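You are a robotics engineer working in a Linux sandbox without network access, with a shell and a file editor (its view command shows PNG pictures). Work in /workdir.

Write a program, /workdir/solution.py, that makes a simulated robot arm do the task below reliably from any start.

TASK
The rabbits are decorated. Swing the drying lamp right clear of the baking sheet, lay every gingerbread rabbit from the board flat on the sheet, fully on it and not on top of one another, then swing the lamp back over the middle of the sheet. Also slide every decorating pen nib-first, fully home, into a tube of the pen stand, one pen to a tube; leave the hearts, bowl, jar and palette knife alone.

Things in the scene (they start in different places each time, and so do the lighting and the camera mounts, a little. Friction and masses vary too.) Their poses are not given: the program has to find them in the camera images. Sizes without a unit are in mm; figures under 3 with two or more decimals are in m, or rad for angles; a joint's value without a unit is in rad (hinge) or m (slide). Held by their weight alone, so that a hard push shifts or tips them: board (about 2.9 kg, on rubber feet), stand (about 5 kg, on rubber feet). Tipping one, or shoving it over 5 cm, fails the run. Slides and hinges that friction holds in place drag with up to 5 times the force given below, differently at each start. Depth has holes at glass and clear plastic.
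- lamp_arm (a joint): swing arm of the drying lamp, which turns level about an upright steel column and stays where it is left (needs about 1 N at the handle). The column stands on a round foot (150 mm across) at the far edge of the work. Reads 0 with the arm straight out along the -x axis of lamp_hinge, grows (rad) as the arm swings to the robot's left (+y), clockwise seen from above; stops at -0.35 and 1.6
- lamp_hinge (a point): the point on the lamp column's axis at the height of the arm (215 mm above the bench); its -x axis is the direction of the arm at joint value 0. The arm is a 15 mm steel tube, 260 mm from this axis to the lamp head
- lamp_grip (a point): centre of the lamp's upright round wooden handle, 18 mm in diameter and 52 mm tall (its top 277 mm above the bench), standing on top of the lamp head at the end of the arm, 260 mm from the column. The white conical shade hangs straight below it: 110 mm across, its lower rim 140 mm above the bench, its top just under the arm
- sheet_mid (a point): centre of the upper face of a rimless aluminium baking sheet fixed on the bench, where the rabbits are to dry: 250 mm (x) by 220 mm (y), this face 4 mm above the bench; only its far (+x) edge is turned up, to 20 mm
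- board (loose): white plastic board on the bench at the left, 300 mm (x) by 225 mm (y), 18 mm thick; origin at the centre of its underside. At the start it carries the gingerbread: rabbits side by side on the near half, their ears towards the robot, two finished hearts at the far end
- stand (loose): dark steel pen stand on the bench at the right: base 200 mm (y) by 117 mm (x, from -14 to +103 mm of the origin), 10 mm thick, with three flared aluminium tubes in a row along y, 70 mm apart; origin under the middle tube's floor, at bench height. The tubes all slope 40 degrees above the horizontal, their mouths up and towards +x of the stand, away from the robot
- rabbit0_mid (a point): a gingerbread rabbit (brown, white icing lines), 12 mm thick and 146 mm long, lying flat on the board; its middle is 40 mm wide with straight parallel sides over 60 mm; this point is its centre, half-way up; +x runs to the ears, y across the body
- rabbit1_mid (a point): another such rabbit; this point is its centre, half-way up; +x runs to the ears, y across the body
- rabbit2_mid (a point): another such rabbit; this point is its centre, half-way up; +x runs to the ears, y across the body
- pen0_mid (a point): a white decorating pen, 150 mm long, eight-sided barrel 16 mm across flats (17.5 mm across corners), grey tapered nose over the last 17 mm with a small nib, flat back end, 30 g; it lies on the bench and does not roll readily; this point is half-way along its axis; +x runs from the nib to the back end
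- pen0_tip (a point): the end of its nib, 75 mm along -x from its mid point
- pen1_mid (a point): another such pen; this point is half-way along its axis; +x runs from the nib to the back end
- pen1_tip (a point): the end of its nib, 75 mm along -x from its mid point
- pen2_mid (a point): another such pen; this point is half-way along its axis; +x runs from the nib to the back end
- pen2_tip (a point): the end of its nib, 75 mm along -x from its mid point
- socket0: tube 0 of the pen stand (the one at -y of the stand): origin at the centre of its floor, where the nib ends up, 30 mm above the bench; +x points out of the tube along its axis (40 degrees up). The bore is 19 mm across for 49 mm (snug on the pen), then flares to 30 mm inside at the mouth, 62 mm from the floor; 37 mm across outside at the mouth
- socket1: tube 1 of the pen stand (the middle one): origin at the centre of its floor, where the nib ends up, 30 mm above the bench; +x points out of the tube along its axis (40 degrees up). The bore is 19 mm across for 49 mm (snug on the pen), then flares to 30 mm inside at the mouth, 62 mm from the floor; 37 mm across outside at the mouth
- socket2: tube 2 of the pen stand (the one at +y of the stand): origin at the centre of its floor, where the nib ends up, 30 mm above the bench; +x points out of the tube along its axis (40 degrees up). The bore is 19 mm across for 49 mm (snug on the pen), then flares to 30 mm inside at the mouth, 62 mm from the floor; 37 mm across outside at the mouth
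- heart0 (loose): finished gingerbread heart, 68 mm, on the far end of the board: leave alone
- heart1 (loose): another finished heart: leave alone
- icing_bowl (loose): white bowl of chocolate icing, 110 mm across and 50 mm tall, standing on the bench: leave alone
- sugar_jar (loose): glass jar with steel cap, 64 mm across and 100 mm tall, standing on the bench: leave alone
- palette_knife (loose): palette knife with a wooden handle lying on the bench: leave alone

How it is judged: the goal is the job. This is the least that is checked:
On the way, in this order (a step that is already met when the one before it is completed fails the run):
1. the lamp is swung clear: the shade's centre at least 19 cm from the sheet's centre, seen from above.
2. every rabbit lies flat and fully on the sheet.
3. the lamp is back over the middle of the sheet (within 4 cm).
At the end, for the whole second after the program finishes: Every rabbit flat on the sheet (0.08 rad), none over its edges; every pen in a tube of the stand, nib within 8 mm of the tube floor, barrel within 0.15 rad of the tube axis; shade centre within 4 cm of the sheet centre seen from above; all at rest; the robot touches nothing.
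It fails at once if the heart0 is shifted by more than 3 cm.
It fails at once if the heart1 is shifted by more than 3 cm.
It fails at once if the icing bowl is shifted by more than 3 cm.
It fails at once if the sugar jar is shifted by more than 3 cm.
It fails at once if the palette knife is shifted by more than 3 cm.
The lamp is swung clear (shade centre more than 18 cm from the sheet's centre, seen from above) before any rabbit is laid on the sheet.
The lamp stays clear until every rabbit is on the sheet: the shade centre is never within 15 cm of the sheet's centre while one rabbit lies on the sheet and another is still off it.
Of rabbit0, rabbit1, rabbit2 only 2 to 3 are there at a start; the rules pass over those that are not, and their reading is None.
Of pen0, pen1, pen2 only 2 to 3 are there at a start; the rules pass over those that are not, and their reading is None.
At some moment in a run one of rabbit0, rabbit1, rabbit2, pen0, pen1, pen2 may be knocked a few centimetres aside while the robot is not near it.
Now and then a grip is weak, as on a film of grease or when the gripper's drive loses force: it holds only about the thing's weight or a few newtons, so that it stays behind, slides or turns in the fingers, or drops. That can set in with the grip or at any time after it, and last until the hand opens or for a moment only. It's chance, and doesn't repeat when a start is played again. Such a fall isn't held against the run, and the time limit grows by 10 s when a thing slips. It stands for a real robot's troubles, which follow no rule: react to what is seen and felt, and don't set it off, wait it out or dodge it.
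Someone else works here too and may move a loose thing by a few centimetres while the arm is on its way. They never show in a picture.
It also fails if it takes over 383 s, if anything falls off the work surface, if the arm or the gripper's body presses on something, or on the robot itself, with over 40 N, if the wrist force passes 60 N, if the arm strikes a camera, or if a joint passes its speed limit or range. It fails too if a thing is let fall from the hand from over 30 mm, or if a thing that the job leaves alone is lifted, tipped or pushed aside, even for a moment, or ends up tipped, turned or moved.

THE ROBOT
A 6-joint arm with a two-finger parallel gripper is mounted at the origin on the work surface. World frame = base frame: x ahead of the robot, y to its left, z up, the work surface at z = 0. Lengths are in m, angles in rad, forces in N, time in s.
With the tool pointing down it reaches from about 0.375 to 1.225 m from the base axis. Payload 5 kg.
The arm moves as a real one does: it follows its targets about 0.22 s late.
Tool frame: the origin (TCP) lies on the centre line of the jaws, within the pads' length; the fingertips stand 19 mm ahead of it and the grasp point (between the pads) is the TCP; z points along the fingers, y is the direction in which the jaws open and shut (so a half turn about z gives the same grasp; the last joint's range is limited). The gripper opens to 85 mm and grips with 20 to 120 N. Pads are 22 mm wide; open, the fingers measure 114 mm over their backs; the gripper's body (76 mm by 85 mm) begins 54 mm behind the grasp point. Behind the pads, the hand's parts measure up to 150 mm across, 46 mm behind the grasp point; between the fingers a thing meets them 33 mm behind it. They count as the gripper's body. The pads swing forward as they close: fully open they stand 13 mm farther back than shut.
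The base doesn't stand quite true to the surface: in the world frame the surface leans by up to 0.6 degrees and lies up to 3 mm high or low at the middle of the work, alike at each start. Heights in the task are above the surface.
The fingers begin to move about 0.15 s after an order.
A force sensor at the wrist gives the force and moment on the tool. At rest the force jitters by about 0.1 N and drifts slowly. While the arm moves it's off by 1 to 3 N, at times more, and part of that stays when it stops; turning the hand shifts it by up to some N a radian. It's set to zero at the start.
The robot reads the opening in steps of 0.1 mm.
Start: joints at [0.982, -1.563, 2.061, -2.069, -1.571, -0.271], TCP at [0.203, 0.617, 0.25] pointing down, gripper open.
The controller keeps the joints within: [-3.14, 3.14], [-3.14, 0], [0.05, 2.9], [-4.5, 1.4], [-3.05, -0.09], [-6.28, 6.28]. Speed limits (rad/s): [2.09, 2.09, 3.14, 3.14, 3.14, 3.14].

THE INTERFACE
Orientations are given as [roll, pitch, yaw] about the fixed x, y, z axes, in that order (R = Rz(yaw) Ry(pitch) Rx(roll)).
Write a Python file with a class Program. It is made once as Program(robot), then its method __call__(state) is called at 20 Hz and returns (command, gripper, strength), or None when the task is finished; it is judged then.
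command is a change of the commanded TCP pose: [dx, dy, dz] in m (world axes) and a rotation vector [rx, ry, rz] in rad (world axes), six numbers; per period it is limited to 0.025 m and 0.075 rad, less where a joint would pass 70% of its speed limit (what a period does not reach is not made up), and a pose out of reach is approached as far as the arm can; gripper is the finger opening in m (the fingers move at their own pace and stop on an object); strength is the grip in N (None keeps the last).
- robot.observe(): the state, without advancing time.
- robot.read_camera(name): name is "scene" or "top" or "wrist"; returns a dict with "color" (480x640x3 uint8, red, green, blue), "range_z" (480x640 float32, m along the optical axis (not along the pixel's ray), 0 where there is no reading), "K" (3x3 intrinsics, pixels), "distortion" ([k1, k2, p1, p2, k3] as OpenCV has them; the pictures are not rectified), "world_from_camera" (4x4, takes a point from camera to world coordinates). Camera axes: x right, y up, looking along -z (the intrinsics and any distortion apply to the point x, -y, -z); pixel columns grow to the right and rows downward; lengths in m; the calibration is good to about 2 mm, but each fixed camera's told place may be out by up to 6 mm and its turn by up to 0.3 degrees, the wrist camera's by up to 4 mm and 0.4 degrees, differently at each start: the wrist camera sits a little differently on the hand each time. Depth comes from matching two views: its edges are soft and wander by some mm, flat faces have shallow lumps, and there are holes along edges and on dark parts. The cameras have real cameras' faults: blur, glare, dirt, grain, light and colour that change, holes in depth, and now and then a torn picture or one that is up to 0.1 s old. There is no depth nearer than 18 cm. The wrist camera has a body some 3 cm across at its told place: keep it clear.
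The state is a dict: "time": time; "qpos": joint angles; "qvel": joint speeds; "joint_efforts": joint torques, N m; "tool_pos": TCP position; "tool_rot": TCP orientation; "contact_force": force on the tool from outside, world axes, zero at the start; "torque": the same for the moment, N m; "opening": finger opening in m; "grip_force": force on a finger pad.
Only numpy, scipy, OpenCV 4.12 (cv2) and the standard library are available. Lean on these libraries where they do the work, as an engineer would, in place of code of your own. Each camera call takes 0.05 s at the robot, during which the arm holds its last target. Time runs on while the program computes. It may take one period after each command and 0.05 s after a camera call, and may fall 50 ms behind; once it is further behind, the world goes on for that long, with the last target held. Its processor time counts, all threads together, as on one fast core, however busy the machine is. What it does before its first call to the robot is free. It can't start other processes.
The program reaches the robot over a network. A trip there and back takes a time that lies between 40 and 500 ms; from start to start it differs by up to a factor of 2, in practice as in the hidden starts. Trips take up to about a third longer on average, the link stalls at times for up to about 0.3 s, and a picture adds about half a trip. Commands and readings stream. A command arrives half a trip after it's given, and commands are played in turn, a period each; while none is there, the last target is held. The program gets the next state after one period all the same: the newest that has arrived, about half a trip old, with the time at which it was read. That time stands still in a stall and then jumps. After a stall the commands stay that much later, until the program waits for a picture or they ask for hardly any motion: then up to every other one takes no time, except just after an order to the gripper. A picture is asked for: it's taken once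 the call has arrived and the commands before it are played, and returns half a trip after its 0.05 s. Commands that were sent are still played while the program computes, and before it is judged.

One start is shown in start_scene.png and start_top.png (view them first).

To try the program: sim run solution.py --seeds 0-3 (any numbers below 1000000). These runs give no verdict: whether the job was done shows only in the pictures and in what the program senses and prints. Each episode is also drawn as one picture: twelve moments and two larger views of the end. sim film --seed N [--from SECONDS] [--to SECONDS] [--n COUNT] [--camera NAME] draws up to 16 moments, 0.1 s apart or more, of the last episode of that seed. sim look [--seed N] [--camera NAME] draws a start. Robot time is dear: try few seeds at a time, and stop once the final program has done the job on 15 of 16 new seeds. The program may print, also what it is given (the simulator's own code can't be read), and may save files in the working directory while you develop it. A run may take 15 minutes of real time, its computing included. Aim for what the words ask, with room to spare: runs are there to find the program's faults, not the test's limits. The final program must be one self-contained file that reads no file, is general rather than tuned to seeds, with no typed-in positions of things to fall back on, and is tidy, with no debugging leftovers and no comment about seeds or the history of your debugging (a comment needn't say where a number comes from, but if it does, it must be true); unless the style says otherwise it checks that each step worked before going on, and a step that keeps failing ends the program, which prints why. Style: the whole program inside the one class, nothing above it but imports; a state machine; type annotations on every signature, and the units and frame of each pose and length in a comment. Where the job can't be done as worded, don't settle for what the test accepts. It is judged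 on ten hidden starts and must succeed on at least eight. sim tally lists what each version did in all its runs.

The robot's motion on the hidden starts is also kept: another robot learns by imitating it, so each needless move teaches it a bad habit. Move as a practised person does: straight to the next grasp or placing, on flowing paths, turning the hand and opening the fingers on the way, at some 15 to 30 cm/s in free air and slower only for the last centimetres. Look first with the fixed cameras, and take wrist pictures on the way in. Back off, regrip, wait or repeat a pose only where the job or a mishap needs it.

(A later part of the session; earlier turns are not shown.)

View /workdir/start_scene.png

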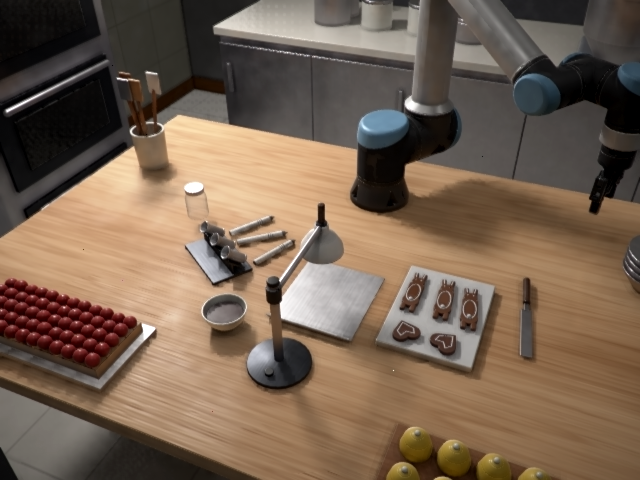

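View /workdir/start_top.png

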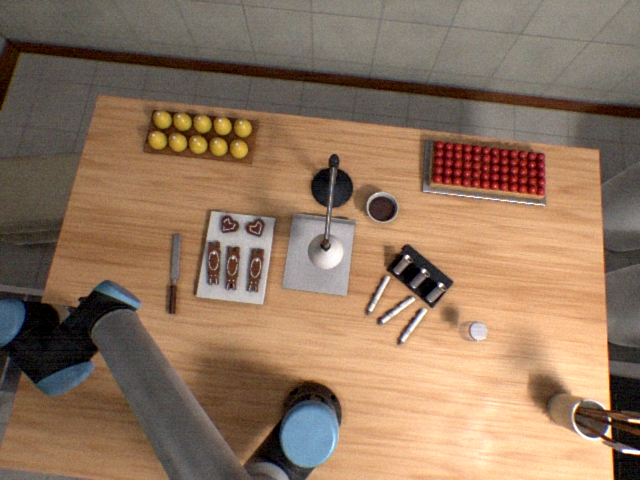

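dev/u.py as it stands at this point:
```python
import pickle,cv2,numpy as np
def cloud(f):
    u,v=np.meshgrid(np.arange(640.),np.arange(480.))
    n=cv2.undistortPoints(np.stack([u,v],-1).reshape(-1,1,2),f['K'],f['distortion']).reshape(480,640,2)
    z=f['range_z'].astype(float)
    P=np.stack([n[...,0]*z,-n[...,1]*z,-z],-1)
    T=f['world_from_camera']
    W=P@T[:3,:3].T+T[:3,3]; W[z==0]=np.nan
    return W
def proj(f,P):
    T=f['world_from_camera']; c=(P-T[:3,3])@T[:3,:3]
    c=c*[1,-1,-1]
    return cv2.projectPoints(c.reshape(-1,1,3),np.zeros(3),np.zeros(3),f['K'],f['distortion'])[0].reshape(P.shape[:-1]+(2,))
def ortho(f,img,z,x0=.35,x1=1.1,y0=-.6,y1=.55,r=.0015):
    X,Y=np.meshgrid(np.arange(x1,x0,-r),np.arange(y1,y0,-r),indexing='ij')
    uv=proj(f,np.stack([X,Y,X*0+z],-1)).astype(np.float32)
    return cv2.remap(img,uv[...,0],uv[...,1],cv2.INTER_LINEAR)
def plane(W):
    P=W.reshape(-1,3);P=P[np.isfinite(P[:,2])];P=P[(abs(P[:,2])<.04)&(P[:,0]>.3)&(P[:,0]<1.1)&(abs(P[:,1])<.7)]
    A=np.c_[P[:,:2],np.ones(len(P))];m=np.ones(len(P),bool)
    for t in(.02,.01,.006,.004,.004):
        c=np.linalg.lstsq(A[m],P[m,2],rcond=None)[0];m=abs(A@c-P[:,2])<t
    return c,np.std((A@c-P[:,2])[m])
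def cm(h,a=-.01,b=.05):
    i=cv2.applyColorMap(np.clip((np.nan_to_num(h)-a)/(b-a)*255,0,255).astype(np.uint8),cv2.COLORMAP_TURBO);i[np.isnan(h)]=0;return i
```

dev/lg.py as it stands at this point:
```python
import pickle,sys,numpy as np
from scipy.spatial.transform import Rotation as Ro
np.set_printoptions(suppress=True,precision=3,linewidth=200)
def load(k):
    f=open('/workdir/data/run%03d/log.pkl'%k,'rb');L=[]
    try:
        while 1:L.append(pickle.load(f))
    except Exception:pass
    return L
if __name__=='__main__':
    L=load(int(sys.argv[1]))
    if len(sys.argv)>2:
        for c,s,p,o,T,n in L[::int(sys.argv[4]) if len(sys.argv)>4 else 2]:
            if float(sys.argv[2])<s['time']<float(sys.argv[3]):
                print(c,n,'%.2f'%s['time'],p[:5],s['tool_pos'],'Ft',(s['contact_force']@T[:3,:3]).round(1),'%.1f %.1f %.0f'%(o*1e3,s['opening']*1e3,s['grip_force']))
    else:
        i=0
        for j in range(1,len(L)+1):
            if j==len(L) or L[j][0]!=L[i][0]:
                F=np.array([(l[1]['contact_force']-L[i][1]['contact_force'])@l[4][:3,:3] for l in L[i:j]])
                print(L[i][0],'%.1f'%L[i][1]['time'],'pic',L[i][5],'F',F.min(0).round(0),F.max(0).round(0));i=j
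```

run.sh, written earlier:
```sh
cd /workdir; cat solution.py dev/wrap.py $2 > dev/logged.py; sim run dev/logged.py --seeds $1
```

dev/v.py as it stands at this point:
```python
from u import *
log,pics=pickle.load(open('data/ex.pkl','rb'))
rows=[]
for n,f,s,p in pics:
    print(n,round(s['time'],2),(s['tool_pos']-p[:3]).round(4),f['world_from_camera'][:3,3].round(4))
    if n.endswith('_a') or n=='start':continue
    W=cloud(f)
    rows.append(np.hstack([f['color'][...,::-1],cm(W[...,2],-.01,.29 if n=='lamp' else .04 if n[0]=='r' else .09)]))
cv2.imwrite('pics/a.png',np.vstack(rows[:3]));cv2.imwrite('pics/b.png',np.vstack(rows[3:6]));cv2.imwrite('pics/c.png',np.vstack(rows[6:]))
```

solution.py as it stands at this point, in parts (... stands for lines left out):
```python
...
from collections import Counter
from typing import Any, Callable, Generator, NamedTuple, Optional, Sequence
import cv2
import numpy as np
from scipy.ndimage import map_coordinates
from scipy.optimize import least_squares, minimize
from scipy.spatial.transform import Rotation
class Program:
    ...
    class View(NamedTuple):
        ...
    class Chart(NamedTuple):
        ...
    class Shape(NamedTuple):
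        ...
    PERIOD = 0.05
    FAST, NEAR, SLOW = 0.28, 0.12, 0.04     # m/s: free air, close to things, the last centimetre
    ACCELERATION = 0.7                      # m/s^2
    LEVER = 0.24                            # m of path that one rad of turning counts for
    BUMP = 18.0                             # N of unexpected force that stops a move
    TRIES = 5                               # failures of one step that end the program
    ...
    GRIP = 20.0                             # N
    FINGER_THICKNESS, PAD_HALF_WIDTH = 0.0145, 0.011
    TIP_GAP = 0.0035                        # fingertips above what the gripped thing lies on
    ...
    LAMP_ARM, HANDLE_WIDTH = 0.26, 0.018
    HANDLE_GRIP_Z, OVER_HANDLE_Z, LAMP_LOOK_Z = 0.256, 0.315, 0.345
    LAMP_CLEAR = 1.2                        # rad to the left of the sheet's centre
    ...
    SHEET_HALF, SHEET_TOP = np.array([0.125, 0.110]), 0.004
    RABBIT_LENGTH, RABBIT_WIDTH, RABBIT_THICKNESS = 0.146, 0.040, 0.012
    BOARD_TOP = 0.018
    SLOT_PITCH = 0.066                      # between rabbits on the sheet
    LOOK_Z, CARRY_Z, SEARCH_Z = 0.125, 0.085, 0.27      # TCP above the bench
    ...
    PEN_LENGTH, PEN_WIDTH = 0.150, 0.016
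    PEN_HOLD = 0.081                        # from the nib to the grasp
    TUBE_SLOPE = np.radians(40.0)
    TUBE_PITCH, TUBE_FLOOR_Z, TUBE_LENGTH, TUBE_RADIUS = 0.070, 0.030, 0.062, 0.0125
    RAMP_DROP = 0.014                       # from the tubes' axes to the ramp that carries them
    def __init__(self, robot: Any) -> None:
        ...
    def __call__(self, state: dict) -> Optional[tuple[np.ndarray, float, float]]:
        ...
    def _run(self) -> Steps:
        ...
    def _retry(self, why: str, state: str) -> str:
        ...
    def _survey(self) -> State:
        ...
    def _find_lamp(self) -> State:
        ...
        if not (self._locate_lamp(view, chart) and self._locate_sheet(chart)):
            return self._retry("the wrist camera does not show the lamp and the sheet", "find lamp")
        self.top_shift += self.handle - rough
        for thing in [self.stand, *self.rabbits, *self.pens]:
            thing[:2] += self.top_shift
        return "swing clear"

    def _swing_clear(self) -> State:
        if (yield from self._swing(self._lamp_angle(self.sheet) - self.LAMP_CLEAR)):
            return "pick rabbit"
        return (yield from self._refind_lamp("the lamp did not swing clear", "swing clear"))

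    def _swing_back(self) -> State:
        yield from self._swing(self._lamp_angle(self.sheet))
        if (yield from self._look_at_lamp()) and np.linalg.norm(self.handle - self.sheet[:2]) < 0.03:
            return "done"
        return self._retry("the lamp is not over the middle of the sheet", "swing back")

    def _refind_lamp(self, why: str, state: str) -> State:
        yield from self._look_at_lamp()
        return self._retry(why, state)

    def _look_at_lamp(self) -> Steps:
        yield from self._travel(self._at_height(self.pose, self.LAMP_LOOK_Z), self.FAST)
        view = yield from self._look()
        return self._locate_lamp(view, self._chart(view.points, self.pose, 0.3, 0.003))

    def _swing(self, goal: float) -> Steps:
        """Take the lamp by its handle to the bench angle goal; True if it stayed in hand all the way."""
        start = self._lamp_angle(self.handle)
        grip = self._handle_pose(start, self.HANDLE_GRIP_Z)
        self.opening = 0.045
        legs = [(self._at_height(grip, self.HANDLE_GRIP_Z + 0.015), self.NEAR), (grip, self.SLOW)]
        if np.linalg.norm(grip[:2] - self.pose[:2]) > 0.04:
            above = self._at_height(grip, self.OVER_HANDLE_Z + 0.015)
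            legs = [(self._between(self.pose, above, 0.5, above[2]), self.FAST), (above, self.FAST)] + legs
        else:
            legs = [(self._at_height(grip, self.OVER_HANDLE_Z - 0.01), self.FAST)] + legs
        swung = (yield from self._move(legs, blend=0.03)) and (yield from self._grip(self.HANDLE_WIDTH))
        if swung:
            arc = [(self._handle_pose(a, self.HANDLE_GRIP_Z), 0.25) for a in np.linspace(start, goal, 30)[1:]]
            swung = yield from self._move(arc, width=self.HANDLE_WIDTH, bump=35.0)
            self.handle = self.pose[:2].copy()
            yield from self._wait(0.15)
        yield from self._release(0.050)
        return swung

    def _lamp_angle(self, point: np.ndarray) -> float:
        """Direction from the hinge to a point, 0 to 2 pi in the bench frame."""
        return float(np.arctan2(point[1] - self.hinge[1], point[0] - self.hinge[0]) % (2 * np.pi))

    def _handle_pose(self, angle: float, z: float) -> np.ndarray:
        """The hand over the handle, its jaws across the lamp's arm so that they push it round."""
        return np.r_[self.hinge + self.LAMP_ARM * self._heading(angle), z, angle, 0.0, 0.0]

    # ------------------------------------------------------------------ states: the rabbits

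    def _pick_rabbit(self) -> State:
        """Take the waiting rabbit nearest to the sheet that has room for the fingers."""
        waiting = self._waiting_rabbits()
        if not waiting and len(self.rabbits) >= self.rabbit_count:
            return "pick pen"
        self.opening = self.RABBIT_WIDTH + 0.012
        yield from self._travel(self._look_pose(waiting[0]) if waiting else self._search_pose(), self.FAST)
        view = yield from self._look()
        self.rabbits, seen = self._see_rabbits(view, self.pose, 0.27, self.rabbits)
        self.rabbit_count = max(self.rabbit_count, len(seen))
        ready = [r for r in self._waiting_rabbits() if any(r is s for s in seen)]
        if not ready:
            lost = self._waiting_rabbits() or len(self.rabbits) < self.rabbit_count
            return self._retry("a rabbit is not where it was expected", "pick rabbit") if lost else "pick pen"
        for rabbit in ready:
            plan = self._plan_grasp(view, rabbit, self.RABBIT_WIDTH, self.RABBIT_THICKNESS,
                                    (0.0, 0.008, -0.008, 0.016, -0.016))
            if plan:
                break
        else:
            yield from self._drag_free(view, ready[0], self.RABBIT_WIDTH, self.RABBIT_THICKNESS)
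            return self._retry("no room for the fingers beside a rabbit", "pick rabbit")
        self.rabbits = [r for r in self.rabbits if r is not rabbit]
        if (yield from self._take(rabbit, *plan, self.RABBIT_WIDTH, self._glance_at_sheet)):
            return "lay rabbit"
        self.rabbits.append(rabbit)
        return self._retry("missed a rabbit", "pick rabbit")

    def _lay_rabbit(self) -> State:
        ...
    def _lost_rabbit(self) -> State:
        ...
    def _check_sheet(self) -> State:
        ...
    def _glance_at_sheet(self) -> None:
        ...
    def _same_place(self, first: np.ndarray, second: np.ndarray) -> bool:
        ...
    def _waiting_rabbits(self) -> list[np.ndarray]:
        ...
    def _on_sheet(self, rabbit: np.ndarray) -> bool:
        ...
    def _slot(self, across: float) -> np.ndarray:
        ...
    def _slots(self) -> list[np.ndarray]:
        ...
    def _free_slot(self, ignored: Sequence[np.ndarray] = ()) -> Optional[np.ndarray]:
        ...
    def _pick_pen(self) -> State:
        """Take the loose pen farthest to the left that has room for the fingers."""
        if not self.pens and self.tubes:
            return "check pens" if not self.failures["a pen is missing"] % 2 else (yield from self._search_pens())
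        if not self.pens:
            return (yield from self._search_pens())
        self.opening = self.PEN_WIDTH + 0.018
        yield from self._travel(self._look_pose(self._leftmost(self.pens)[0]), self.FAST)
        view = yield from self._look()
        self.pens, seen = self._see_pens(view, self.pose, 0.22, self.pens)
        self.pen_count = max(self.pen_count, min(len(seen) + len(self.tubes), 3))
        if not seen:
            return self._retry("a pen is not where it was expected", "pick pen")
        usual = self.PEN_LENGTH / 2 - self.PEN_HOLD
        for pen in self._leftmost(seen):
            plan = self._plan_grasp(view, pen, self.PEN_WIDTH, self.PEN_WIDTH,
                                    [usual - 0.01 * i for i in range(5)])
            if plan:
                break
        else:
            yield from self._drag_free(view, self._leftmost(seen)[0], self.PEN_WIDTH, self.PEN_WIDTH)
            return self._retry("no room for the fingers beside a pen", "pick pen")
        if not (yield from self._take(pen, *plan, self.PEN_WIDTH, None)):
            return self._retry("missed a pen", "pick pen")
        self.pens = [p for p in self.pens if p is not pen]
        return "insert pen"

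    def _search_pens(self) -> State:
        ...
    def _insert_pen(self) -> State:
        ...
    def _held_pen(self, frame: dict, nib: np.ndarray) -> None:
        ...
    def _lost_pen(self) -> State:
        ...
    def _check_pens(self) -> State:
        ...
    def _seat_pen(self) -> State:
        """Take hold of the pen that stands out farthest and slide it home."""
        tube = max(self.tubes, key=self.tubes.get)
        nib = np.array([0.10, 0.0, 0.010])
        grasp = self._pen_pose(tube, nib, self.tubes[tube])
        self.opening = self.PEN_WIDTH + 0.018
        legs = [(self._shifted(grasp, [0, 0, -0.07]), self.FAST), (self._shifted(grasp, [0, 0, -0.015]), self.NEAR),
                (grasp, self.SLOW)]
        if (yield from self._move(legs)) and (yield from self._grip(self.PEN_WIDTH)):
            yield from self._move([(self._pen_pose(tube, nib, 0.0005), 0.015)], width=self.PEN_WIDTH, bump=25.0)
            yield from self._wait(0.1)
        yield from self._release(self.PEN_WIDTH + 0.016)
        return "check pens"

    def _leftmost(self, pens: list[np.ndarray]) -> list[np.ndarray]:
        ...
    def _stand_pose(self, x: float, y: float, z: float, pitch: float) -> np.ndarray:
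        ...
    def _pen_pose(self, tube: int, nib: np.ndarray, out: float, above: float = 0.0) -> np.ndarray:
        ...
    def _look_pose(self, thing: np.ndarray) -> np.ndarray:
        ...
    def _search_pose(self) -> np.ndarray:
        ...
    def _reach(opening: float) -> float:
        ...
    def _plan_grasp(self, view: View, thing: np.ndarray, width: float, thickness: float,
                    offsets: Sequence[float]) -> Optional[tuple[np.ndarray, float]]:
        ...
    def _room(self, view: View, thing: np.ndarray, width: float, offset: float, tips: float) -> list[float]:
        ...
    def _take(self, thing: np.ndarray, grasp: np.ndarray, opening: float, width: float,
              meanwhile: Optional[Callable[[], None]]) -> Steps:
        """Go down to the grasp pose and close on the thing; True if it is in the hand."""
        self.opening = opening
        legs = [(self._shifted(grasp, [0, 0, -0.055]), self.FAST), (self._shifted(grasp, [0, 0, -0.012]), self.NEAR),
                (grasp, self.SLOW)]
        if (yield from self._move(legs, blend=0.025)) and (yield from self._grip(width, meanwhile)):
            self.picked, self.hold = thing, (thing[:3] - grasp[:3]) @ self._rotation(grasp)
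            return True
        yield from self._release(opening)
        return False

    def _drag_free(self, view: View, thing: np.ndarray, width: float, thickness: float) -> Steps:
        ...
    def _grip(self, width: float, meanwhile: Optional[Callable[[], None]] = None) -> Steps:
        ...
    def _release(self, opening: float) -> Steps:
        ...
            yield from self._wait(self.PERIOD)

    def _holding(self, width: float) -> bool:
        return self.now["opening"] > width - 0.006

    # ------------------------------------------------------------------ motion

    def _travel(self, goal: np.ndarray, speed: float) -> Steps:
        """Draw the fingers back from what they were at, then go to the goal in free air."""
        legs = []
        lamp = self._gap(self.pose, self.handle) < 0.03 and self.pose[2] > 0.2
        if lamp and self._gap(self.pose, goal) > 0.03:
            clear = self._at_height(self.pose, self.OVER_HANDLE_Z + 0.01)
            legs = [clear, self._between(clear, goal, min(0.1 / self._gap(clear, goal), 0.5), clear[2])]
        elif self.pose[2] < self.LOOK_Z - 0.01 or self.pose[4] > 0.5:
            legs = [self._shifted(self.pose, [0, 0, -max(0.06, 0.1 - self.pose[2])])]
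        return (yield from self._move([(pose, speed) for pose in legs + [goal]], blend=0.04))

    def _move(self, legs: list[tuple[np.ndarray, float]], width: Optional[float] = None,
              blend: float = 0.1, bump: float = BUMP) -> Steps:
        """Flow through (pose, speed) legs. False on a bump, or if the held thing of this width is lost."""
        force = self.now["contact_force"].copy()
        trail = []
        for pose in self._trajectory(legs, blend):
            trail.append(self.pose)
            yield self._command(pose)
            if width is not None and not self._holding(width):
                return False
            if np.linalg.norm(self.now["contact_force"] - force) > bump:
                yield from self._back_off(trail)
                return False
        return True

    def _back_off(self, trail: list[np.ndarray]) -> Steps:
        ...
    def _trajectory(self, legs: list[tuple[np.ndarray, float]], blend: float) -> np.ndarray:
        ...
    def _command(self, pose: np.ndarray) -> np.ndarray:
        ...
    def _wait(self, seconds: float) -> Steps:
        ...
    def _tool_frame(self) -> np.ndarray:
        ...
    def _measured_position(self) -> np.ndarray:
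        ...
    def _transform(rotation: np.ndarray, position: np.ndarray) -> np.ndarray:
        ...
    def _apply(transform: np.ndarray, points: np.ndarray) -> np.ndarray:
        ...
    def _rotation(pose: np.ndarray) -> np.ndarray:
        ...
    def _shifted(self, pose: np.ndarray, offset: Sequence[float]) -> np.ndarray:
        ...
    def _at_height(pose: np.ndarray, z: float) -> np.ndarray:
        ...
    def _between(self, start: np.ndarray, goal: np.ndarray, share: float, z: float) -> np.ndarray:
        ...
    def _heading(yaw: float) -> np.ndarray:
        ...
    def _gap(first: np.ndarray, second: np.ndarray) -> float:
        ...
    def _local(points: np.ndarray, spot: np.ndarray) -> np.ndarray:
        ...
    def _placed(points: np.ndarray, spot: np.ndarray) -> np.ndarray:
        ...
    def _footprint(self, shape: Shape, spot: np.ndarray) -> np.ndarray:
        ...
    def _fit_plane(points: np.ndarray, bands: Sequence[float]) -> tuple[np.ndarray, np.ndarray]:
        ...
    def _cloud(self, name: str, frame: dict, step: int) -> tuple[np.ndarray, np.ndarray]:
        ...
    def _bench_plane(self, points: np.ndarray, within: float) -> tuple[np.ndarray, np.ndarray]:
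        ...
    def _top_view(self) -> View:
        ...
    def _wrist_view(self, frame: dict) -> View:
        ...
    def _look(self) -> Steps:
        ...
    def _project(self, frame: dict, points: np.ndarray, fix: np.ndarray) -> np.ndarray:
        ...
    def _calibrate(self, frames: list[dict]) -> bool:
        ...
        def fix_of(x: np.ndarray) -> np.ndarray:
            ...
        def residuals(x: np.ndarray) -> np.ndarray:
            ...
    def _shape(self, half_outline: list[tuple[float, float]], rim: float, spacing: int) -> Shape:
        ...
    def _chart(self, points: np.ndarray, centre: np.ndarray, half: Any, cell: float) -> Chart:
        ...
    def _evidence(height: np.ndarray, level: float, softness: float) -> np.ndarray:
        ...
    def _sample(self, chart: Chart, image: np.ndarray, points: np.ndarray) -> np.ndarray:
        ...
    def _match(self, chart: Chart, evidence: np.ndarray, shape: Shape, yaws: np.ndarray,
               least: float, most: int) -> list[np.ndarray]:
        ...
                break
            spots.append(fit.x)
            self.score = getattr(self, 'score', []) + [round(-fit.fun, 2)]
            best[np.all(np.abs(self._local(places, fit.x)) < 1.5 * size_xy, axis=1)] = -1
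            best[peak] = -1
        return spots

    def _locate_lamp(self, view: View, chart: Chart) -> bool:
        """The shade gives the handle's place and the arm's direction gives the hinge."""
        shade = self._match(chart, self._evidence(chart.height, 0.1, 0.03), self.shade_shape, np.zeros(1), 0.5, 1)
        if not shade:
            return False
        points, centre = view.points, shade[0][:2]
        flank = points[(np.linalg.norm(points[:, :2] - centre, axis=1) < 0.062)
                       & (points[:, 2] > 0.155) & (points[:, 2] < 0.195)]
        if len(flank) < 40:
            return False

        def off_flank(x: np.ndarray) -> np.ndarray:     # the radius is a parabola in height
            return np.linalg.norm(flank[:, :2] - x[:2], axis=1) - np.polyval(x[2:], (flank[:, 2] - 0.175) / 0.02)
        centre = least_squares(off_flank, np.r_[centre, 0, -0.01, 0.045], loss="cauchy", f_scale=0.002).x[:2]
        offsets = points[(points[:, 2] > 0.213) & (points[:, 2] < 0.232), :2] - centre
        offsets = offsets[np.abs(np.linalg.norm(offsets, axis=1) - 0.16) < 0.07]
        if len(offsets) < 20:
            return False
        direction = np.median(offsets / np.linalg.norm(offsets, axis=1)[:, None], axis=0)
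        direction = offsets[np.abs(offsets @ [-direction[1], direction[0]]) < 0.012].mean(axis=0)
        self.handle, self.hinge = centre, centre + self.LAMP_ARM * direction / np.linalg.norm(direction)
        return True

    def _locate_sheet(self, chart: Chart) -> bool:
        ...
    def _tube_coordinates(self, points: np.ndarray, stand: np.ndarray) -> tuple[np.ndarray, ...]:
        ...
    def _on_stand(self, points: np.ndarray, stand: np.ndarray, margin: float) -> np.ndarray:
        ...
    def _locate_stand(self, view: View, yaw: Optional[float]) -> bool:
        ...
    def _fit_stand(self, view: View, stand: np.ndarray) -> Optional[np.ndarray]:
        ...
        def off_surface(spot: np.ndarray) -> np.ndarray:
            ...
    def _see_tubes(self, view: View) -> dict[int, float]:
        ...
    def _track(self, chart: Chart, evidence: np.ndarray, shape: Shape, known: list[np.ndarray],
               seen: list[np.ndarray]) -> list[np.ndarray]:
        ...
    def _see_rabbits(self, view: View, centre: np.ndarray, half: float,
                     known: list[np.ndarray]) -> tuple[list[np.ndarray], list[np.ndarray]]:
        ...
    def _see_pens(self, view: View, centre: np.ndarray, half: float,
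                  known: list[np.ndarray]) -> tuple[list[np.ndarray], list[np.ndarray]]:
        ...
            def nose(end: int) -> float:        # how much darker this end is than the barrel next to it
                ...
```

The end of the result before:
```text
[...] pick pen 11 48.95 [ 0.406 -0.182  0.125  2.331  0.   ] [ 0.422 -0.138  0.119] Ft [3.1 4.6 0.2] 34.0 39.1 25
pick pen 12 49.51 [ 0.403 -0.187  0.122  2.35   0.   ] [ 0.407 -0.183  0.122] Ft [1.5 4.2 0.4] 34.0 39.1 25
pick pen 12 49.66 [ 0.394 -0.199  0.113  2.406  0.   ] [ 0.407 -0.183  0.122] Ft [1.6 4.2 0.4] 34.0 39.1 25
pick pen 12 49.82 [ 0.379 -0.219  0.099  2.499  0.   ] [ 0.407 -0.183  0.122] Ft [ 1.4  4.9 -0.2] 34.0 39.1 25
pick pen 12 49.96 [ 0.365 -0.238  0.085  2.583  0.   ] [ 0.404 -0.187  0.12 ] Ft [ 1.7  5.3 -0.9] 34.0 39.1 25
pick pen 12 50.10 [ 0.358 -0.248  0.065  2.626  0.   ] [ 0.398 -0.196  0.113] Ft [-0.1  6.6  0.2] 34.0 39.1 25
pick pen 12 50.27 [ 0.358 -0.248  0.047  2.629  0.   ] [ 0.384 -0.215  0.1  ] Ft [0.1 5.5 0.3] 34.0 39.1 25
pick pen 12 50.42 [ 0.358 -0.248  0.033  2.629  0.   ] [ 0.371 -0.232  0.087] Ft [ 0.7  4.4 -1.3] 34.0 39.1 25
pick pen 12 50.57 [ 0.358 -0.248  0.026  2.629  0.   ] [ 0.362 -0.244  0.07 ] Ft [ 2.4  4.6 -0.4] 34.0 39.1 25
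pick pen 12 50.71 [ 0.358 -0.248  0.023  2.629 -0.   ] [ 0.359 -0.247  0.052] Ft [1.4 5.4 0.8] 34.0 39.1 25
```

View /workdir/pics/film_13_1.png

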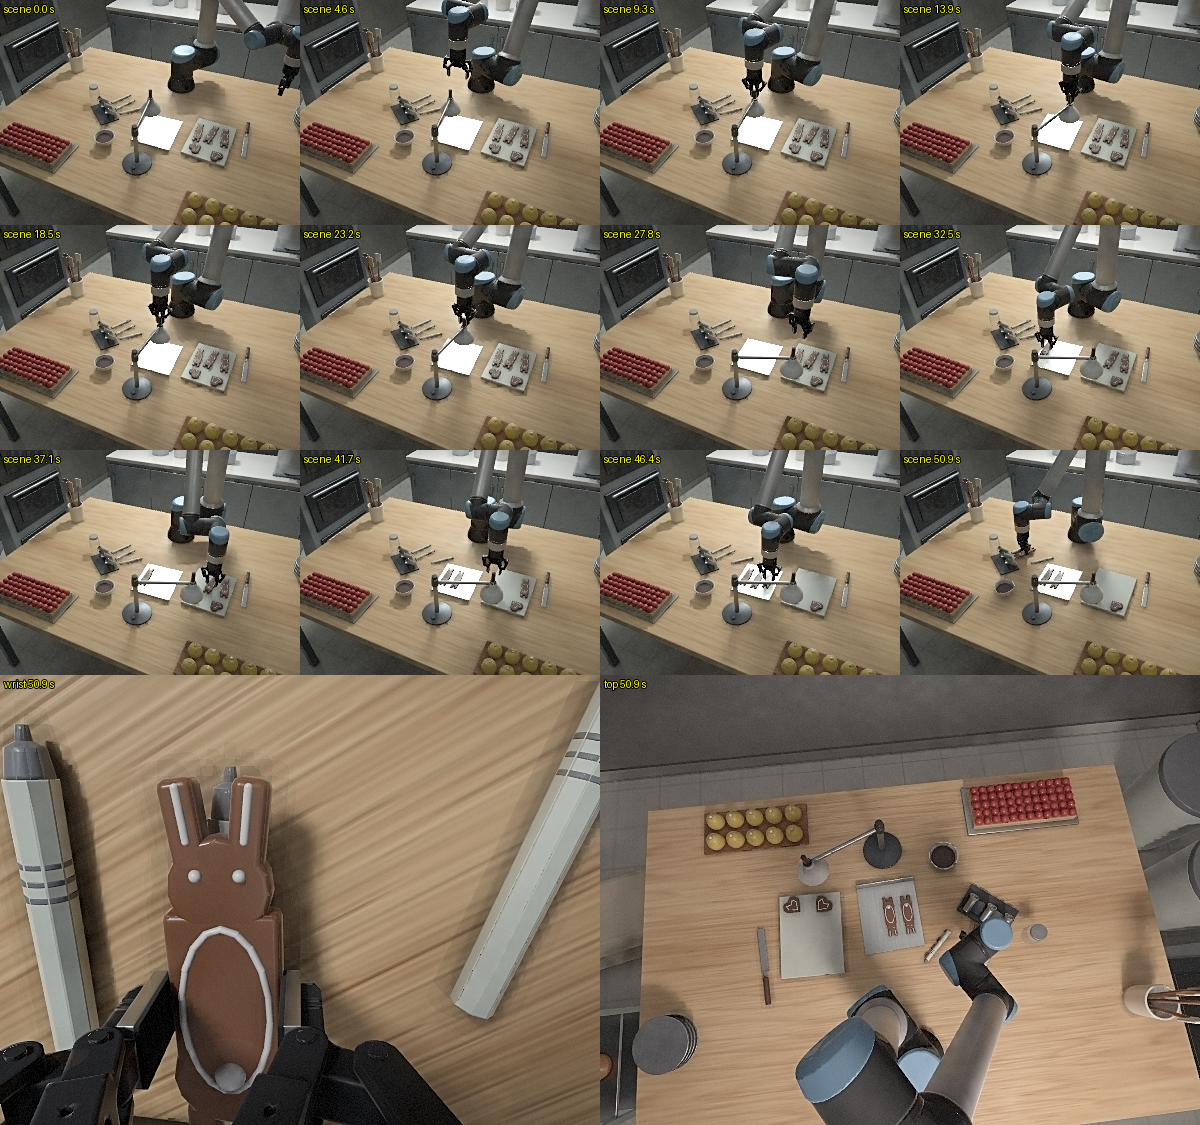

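```bash
cd /workdir; python3 - <<'E'
s=open('solution.py').read()
a=s.index('    def _swing_clear(');b=s.index('    def _lamp_angle(')
s=s[:a]+'''    def _swing_clear(self) -> State:
        yield from self._swing(self._lamp_angle(self.sheet) - self.LAMP_CLEAR)
        if self._gap(self.handle, self.sheet) > 0.25:
            return "pick rabbit"
        return self._retry("the lamp did not swing clear", "swing clear")

    def _swing_back(self) -> State:
        yield from self._swing(self._lamp_angle(self.sheet))
        if self._gap(self.handle, self.sheet) > 0.03:
            return self._retry("the lamp is not over the middle of the sheet", "swing back")
        yield from self._move([(self._at_height(self.pose, self.OVER_HANDLE_Z), self.FAST)])
        yield from self._wait(0.3)
        return "done"

    def _swing(self, goal: float) -> Steps:
        """Lead the lamp by its handle to a bench angle, let go, and see where the handle is.

        The jaws close round the handle with a little play: clamped, the stiff arm would fight the hinge.
        """
        start = self._lamp_angle(self.handle)
        grip = self._handle_pose(start, self.HANDLE_GRIP_Z)
        above = self._at_height(grip, self.OVER_HANDLE_Z)
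        legs = [(self._at_height(grip, self.HANDLE_GRIP_Z + 0.012), self.NEAR), (grip, 0.06)]
        if self._gap(self.pose, grip) > 0.04:
            above[2] += 0.02
            legs = [(self._between(self.pose, above, 0.5, above[2]), self.FAST), (above, self.FAST)] + legs
        elif self.pose[2] > above[2]:
            legs = [(above, self.FAST)] + legs
        was = self.handle
        if (yield from self._move(legs, blend=0.035, opening=0.040)):
            self.opening = self.HANDLE_WIDTH + 0.002
            yield from self._wait(0.2)
            yield from self._move([(self._handle_pose(a, self.HANDLE_GRIP_Z), self.FAST)
                                   for a in np.linspace(start, goal, 30)[1:]], bump=30.0)
            yield from self._wait(0.1)
        self.opening = 0.045
        shade = self._fit_shade((yield from self._look()), self.pose[:2])
        if shade is not None:
            self.handle = shade
            return
        yield from self._move([(self._at_height(self.pose, self.LAMP_LOOK_Z), self.FAST)])
        view = self._top_view()
        if not self._locate_lamp(view, self._chart(view.points, self.hinge, 0.4, 0.004)):
            self.handle = was
        yield from self._move([(self._handle_pose(self._lamp_angle(self.handle), self.LAMP_LOOK_Z), self.FAST)])
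        view = yield from self._look()
        self._locate_lamp(view, self._chart(view.points, self.pose, 0.3, 0.003))

'''+s[b:]
a=s.index('    def _locate_lamp(');b=s.index('        offsets = points[(points[:, 2] > 0.213)')
s=s[:a]+'''    def _fit_shade(self, view: View, near: np.ndarray) -> Optional[np.ndarray]:
        """x, y of the axis of the shade, if its flank is seen round the given x, y."""
        points = view.points[(view.points[:, 2] > 0.155) & (view.points[:, 2] < 0.192)]
        flank = points[np.linalg.norm(points[:, :2] - near, axis=1) < 0.065]
        flank = flank[::len(flank) // 1500 + 1]
        if len(flank) < 40:
            return None
        radius = np.interp(flank[:, 2], [0.155, 0.170, 0.186, 0.192], [0.053, 0.045, 0.036, 0.028])
        fit = least_squares(lambda centre: np.linalg.norm(flank[:, :2] - centre, axis=1) - radius, near,
                            loss="cauchy", f_scale=0.002)
        return fit.x if np.median(np.abs(fit.fun)) < 1.5 * view.cell else None

    def _locate_lamp(self, view: View, chart: Chart) -> bool:
        """The shade gives the handle's place and the arm's direction gives the hinge."""
        shade = self._match(chart, self._evidence(chart.height, 0.1, 0.03), self.shade_shape, np.zeros(1), 0.45, 1)
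        centre = self._fit_shade(view, shade[0][:2]) if shade else None
        if centre is None:
            return False
        points = view.points
'''+s[b:]
s=s.replace('''        self.opening = self.RABBIT_WIDTH + 0.012
        yield from self._travel(self._look_pose(waiting[0]) if waiting else self._search_pose(), self.FAST)''','''        yield from self._travel(self._look_pose(waiting[0]) if waiting else self._search_pose(),
                                self.RABBIT_WIDTH + 0.012)''')
s=s.replace('''        self.opening = self.PEN_WIDTH + 0.018
        yield from self._travel(self._look_pose(self._leftmost(self.pens)[0]), self.FAST)''','''        yield from self._travel(self._look_pose(self._leftmost(self.pens)[0]), self.PEN_WIDTH + 0.018)''')
import re
s=re.sub(r'(self\._travel\(.*), self\.FAST\)',r'\1)',s)
s=s.replace("def _travel(self, goal: np.ndarray, speed: float)","def _travel(self, goal: np.ndarray, opening: Optional[float] = None)")
s=s.replace("[(pose, speed) for pose in legs + [goal]], blend=0.04))","[(pose, self.FAST) for pose in legs + [goal]], blend=0.04, opening=opening))")
s=s.replace('''              blend: float = 0.1, bump: float = BUMP) -> Steps:
        """Flow through (pose, speed) legs. False on a bump, or if the held thing of this width is lost."""
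        force = self.now["contact_force"].copy()
        trail = []
        for pose in self._trajectory(legs, blend):
            trail.append(self.pose)
''','''              blend: float = 0.1, bump: float = BUMP, opening: Optional[float] = None) -> Steps:
        """Flow through (pose, speed) legs; False on a bump, or if the held thing of this width is lost.

        The fingers take up the new opening on the way, once they are clear of what they were round.
        """
        force = self.now["contact_force"].copy()
        trail = []
        poses = self._trajectory(legs, blend)
        for count, pose in enumerate(poses, 1):
            trail.append(self.pose)
            if opening is not None and (pose[2] > self.LOOK_Z - 0.025 and np.linalg.norm(pose[:3] - trail[0][:3]) > 0.05
                                        or trail[0][2] > self.OVER_HANDLE_Z or count == len(poses)):
                self.opening = opening
''')
s=s.replace('''        legs = [(self._shifted(grasp, [0, 0, -0.055]), self.FAST), (self._shifted(grasp, [0, 0, -0.012]), self.NEAR),
                (grasp, self.SLOW)]
        if (yield from self._move(legs, blend=0.025))''','''        above = self._shifted(grasp, [0, 0, -0.055 if self._gap(self.pose, grasp) < 0.04 else -0.095])
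        legs = [(above, self.FAST), (self._shifted(grasp, [0, 0, -0.010]), 0.16), (grasp, self.SLOW)]
        if (yield from self._move(legs, blend=0.03))''')
s=s.replace("        force = self.now[\"contact_force\"].copy()\n        trail = []","        force = self.now[\"contact_force\"].copy()\n        trail = []")
open('solution.py','w').write(s)
E
cat > dev/ld.py <<'E'
import sys,time;sys.path.insert(0,'/workdir')
from u import *
from solution import Program
cv2.setNumThreads(1)
np.set_printoptions(suppress=True,precision=4,linewidth=200)
_p=Program(None)
def ld(k,n):
    name,f,d=pickle.load(open('/workdir/data/run%03d/p%02d.pkl'%(k,n),'rb'))
    p=_p;p.__dict__.update(d);p.score=[];p.rays={}
    class R:
        def read_camera(s,n):return f
    p.robot=R()
    return p,name,f,(p._wrist_view(f) if name=='wrist' else p._top_view())
def show(k,ns,out='pics/a.png',hi=.05):
    rows=[]
    for n in ns:
        p,name,f,v=ld(k,n);W=cloud(f)
        rows.append(np.hstack([f['color'][...,::-1],cm(W[...,2],-.01,hi)]))
    cv2.imwrite(out,np.vstack(rows))
E
time bash dev/run.sh 1; python3 dev/lg.py 1
```

```text
seed 1: ran (52.62 s, 0.38 s of it while the program computed)
  peaks (forces smoothed over 0.04 s; joint_speed as a share of its limit): {'wrist_N': 28.6, 'joint_speed': 0.48}
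  printed:
    /workdir/data/run001
    15.6 s: a rabbit touched down early
    25.6 s: a rabbit touched down early
    gave up (lost pen) at 51.1 s
seed 1 drawn, picture: /workdir/pics/film_14_1.png
1 run
find lamp 0.0 pic 2 F [-3. -1. -4.] [3. 8. 4.]
swing clear 4.7 pic 3 F [-5. -8. -2.] [6. 3. 6.]
pick rabbit 8.7 pic 4 F [ -3.   0. -21.] [ 4. 10.  0.]
lay rabbit 13.4 pic 5 F [-5. -4. -3.] [ 1.  3. 18.]
pick rabbit 19.1 pic 6 F [ -3.  -4. -14.] [2. 2. 2.]
lay rabbit 23.1 pic 8 F [-5. -2. -3.] [ 1.  4. 18.]
pick rabbit 28.9 pic 9 F [ -2.  -2. -12.] [3. 1. 2.]
lay rabbit 33.0 pic 11 F [-5. -3. -2.] [ 1.  3. 16.]
pick pen 35.8 pic 11 F [ -5.  -2. -14.] [1. 3. 2.]
insert pen 39.9 pic 12 F [-21.  -2.  -5.] [10.  2. 18.]
pick pen 45.0 pic 13 F [ -4.  -2. -15.] [2. 2. 0.]
insert pen 48.6 pic 14 F [-5. -2. -4.] [ 2.  1. 18.]

real	1m30.011s
user	0m0.041s
sys	0m0.003s
```

```bash
cd /workdir; python3 dev/lg.py 1 39.5 51 3; cd /workdir; python3 - <<'E'
import sys;sys.path.insert(0,'dev')
from ld import *
show(1,[3,11,12],hi=.1)
E
```

View /workdir/pics/a.png

```text
pick pen 12 39.54 [ 0.407 -0.189  0.023  2.34  -0.   ] [ 0.407 -0.189  0.026] Ft [1.9 4.4 0.1] 0.0 34.0 0
pick pen 12 39.68 [ 0.407 -0.189  0.023  2.34  -0.   ] [ 0.407 -0.189  0.022] Ft [ 1.9  4.5 -0. ] 0.0 29.3 0
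pick pen 12 39.84 [ 0.407 -0.189  0.023  2.34  -0.   ] [ 0.407 -0.189  0.021] Ft [  5.6   4.4 -13.9] 0.0 15.2 24
insert pen 12 40.00 [ 0.407 -0.189  0.031  2.34   0.   ] [ 0.407 -0.189  0.021] Ft [  6.5   4.2 -17.2] 0.0 15.2 25
insert pen 12 40.15 [ 0.407 -0.189  0.054  2.34   0.   ] [ 0.407 -0.189  0.021] Ft [  7.5   4.1 -19.6] 0.0 15.2 25
insert pen 12 40.29 [ 0.408 -0.19   0.09   2.341  0.004] [ 0.407 -0.19   0.021] Ft [  4.    4.3 -12.2] 0.0 15.2 24
insert pen 12 40.45 [ 0.421 -0.199  0.124  2.364  0.045] [ 0.407 -0.189  0.025] Ft [1.9 4.1 1.3] 0.0 15.2 23
insert pen 12 40.59 [ 0.446 -0.215  0.141  2.404  0.119] [ 0.407 -0.189  0.038] Ft [1.1 3.9 2.9] 0.0 15.2 23
insert pen 12 40.73 [ 0.47  -0.232  0.154  2.443  0.191] [ 0.408 -0.19   0.062] Ft [1.3 3.8 2.1] 0.0 15.2 23
insert pen 12 40.89 [ 0.484 -0.241  0.162  2.467  0.235] [ 0.416 -0.195  0.099] Ft [ 4.3  5.3 -1.1] 0.0 15.2 23
insert pen 12 41.03 [ 0.489 -0.245  0.165  2.474  0.25 ] [ 0.432 -0.206  0.123] Ft [ 1.4  6.5 -1.5] 0.0 15.2 23
insert pen 12 41.19 [ 0.489 -0.245  0.165  2.474  0.25 ] [ 0.456 -0.222  0.141] Ft [ 0.9  5.8 -0. ] 0.0 15.2 23
insert pen 13 41.33 [ 0.489 -0.245  0.165  2.474  0.253] [ 0.473 -0.235  0.152] Ft [ 1.3  5.2 -2.1] 0.0 15.2 23
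insert pen 13 41.92 [ 0.496 -0.251  0.165  2.474  0.291] [ 0.49  -0.245  0.162] Ft [ 2.8  4.7 -1.3] 0.0 15.2 23
insert pen 13 42.06 [ 0.512 -0.263  0.166  2.474  0.377] [ 0.49  -0.245  0.162] Ft [ 2.4  4.8 -1.3] 0.0 15.2 23
insert pen 13 42.21 [ 0.534 -0.281  0.168  2.475  0.498] [ 0.491 -0.246  0.162] Ft [ 2.   4.5 -2. ] 0.0 15.2 23
insert pen 13 42.36 [ 0.555 -0.298  0.169  2.475  0.61 ] [ 0.496 -0.25   0.162] Ft [ 1.6  5.3 -1.9] 0.0 15.2 23
insert pen 13 42.51 [ 0.567 -0.308  0.169  2.475  0.678] [ 0.509 -0.261  0.162] Ft [ 0.5  5.3 -2.5] 0.0 15.2 23
insert pen 13 42.66 [ 0.572 -0.312  0.154  2.475  0.698] [ 0.529 -0.277  0.163] Ft [ 2.9  4.5 -4.5] 0.0 15.2 23
insert pen 13 42.81 [ 0.569 -0.31   0.139  2.475  0.698] [ 0.549 -0.293  0.164] Ft [ 2.3  6.3 -2.6] 0.0 15.2 23
insert pen 13 42.96 [ 0.562 -0.304  0.132  2.475  0.698] [ 0.563 -0.305  0.163] Ft [ 2.2  4.3 -2.8] 0.0 15.2 23
insert pen 13 43.12 [ 0.556 -0.3    0.125  2.475  0.698] [ 0.571 -0.311  0.153] Ft [ 3.8  4.3 -4.2] 0.0 15.2 23
insert pen 13 43.26 [ 0.552 -0.296  0.12   2.475  0.698] [ 0.57  -0.311  0.141] Ft [ 3.2  4.7 -2.6] 0.0 15.2 23
insert pen 13 43.42 [ 0.547 -0.292  0.115  2.475  0.698] [ 0.565 -0.306  0.131] Ft [ 2.9  3.9 -3.3] 0.0 15.2 23
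insert pen 13 43.55 [ 0.543 -0.289  0.111  2.475  0.698] [ 0.56  -0.302  0.125] Ft [ 4.2  4.3 -4.4] 0.0 15.2 23
insert pen 13 43.72 [ 0.538 -0.285  0.106  2.475  0.698] [ 0.554 -0.298  0.118] Ft [ 2.3  4.8 -4.1] 0.0 15.2 23
insert pen 13 43.87 [ 0.534 -0.282  0.101  2.475  0.698] [ 0.549 -0.294  0.113] Ft [ 2.9  4.7 -3.6] 0.0 15.2 23
insert pen 13 44.02 [ 0.53  -0.279  0.097  2.475  0.698] [ 0.545 -0.291  0.109] Ft [ 2.9  4.9 -3.9] 0.0 15.2 23
insert pen 13 44.17 [ 0.528 -0.278  0.095  2.475  0.698] [ 0.54  -0.287  0.104] Ft [ 2.7  4.9 -3.7] 0.0 15.2 23
insert pen 13 44.32 [ 0.527 -0.277  0.094  2.475  0.698] [ 0.536 -0.284  0.099] Ft [ 3.4  5.  -3.4] 0.0 15.2 23
insert pen 13 44.45 [ 0.527 -0.276  0.094  2.475  0.698] [ 0.532 -0.281  0.095] Ft [ 2.8  4.8 -3.4] 0.0 15.2 23
insert pen 13 44.62 [ 0.527 -0.276  0.094  2.475  0.698] [ 0.531 -0.28   0.094] Ft [-14.3   5.7  -3.8] 32.0 15.2 23
insert pen 13 44.77 [ 0.527 -0.276  0.094  2.475  0.698] [ 0.53  -0.279  0.093] Ft [-22.3   6.2  -3.6] 32.0 15.2 23
insert pen 13 44.92 [ 0.527 -0.276  0.094  2.475  0.698] [ 0.53  -0.279  0.093] Ft [-25.7   6.2  -3.9] 32.0 15.2 23
pick pen 13 45.05 [ 0.525 -0.275  0.097  2.475  0.698] [ 0.528 -0.277  0.091] Ft [ 3.2  5.  -3.1] 32.0 27.2 0
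pick pen 13 45.22 [ 0.516 -0.268  0.111  2.475  0.698] [ 0.527 -0.277  0.09 ] Ft [ 2.7  4.6 -3.8] 32.0 32.0 0
pick pen 13 45.36 [ 0.499 -0.257  0.132  2.478  0.683] [ 0.527 -0.277  0.09 ] Ft [ 2.7  4.9 -3.6] 34.0 32.0 0
pick pen 13 45.51 [ 0.477 -0.252  0.138  2.494  0.602] [ 0.526 -0.276  0.092] Ft [ 3.2  4.5 -2.7] 34.0 32.0 0
pick pen 13 45.65 [ 0.453 -0.251  0.135  2.519  0.481] [ 0.52  -0.271  0.102] Ft [ 2.7  5.1 -1.4] 34.0 32.0 0
pick pen 13 45.81 [ 0.426 -0.25   0.132  2.546  0.35 ] [ 0.506 -0.262  0.12 ] Ft [ 3.8  4.7 -2.4] 34.0 33.9 0
pick pen 13 45.97 [ 0.4   -0.249  0.13   2.573  0.219] [ 0.486 -0.256  0.131] Ft [ 2.6  5.6 -1.7] 34.0 34.0 0
pick pen 13 46.11 [ 0.375 -0.248  0.127  2.598  0.098] [ 0.464 -0.254  0.131] Ft [ 2.9  7.8 -0.7] 34.0 34.0 0
pick pen 13 46.25 [ 0.36  -0.247  0.126  2.613  0.025] [ 0.44  -0.253  0.129] Ft [ 2.5  5.8 -1.3] 34.0 34.0 0
pick pen 13 46.41 [ 0.355 -0.247  0.125  2.618  0.   ] [ 0.412 -0.252  0.127] Ft [5.5 6.9 1.2] 34.0 34.0 0
pick pen 14 46.55 [ 0.356 -0.247  0.124  2.618  0.   ] [ 0.389 -0.25   0.124] Ft [ 3.9  4.8 -2.2] 34.0 34.0 0
pick pen 14 47.11 [ 0.359 -0.248  0.112  2.624  0.   ] [ 0.356 -0.248  0.122] Ft [ 1.3  5.7 -0.1] 34.0 34.0 0
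pick pen 14 47.27 [ 0.364 -0.251  0.085  2.635  0.   ] [ 0.356 -0.248  0.122] Ft [ 1.5  5.4 -0.3] 34.0 34.0 0
pick pen 14 47.42 [ 0.367 -0.252  0.056  2.639  0.   ] [ 0.357 -0.248  0.121] Ft [ 1.   5.3 -0.8] 34.0 34.0 0
pick pen 14 47.58 [ 0.367 -0.252  0.035  2.639  0.   ] [ 0.359 -0.249  0.112] Ft [ 1.   4.9 -0.9] 34.0 34.0 0
pick pen 14 47.72 [ 0.367 -0.252  0.026  2.639  0.   ] [ 0.363 -0.251  0.092] Ft [ 2.   6.4 -0.4] 34.0 34.0 0
pick pen 14 47.87 [ 0.367 -0.252  0.023  2.639 -0.   ] [ 0.366 -0.252  0.065] Ft [ 0.7  5.8 -0.9] 34.0 34.0 0
pick pen 14 48.02 [ 0.367 -0.252  0.023  2.639 -0.   ] [ 0.367 -0.252  0.041] Ft [ 0.6  5.7 -0.7] 0.0 34.0 0
pick pen 14 48.17 [ 0.367 -0.252  0.023  2.639 -0.   ] [ 0.367 -0.252  0.028] Ft [1.  6.1 0.8] 0.0 34.0 0
pick pen 14 48.33 [ 0.367 -0.252  0.023  2.639 -0.   ] [ 0.367 -0.252  0.023] Ft [1.2 5.3 0. ] 0.0 33.5 0
pick pen 14 48.47 [ 0.367 -0.252  0.023  2.639 -0.   ] [ 0.367 -0.252  0.021] Ft [  4.    5.9 -13.7] 0.0 15.2 24
insert pen 14 48.62 [ 0.367 -0.252  0.027  2.639  0.   ] [ 0.367 -0.252  0.021] Ft [  5.6   6.2 -16.5] 0.0 15.2 24
insert pen 14 48.77 [ 0.367 -0.252  0.044  2.639  0.   ] [ 0.367 -0.252  0.021] Ft [  6.7   6.8 -19.1] 0.0 15.2 25
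insert pen 14 48.92 [ 0.367 -0.252  0.075  2.639  0.   ] [ 0.367 -0.252  0.021] Ft [  4.9   6.2 -14.7] 0.0 15.2 24
insert pen 14 49.06 [ 0.374 -0.256  0.112  2.623  0.024] [ 0.367 -0.252  0.023] Ft [1.1 5.3 0.3] 0.0 15.2 23
insert pen 14 49.23 [ 0.379 -0.26   0.122  2.611  0.042] [ 0.367 -0.252  0.037] Ft [1.2 6.  2.2] 0.0 15.2 23
insert pen 14 49.38 [ 0.368 -0.252  0.088  2.637  0.003] [ 0.368 -0.253  0.062] Ft [1.8 5.1 2.1] 0.0 15.2 23
insert pen 14 49.52 [ 0.367 -0.252  0.053  2.639  0.   ] [ 0.373 -0.256  0.094] Ft [ 1.5  4.3 -0.2] 0.0 15.2 23
insert pen 14 49.67 [ 0.367 -0.252  0.031  2.639  0.   ] [ 0.378 -0.26   0.112] Ft [ 0.8  4.3 -1.5] 0.0 15.2 23
insert pen 14 49.83 [ 0.367 -0.252  0.027  2.639  0.   ] [ 0.372 -0.256  0.093] Ft [ 1.5  6.3 -1.2] 0.0 15.2 23
insert pen 14 49.97 [ 0.367 -0.252  0.027  2.639  0.   ] [ 0.369 -0.254  0.064] Ft [ 2.4  5.3 -1.2] 0.0 15.2 23
insert pen 14 50.12 [ 0.367 -0.252  0.027  2.639  0.   ] [ 0.367 -0.252  0.038] Ft [1.6 5.8 1.7] 0.0 15.2 23
insert pen 14 50.27 [ 0.367 -0.252  0.027  2.639  0.   ] [ 0.367 -0.252  0.028] Ft [1.1 5.6 0.7] 0.0 15.2 23
insert pen 14 50.42 [ 0.367 -0.252  0.027  2.639  0.   ] [ 0.367 -0.252  0.025] Ft [ 1.5  5.4 -0.2] 0.0 15.2 23
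insert pen 14 50.58 [ 0.367 -0.252  0.027  2.639  0.   ] [ 0.367 -0.252  0.024] Ft [ 1.6  5.4 -0.2] 0.0 15.2 23
insert pen 14 50.72 [ 0.367 -0.252  0.027  2.639  0.   ] [ 0.367 -0.252  0.024] Ft [ 1.6  5.6 -0.1] 0.0 15.2 23
insert pen 14 50.86 [ 0.367 -0.252  0.027  2.639  0.   ] [ 0.367 -0.252  0.024] Ft [ 1.4  5.4 -0.1] 0.0 15.2 23
```

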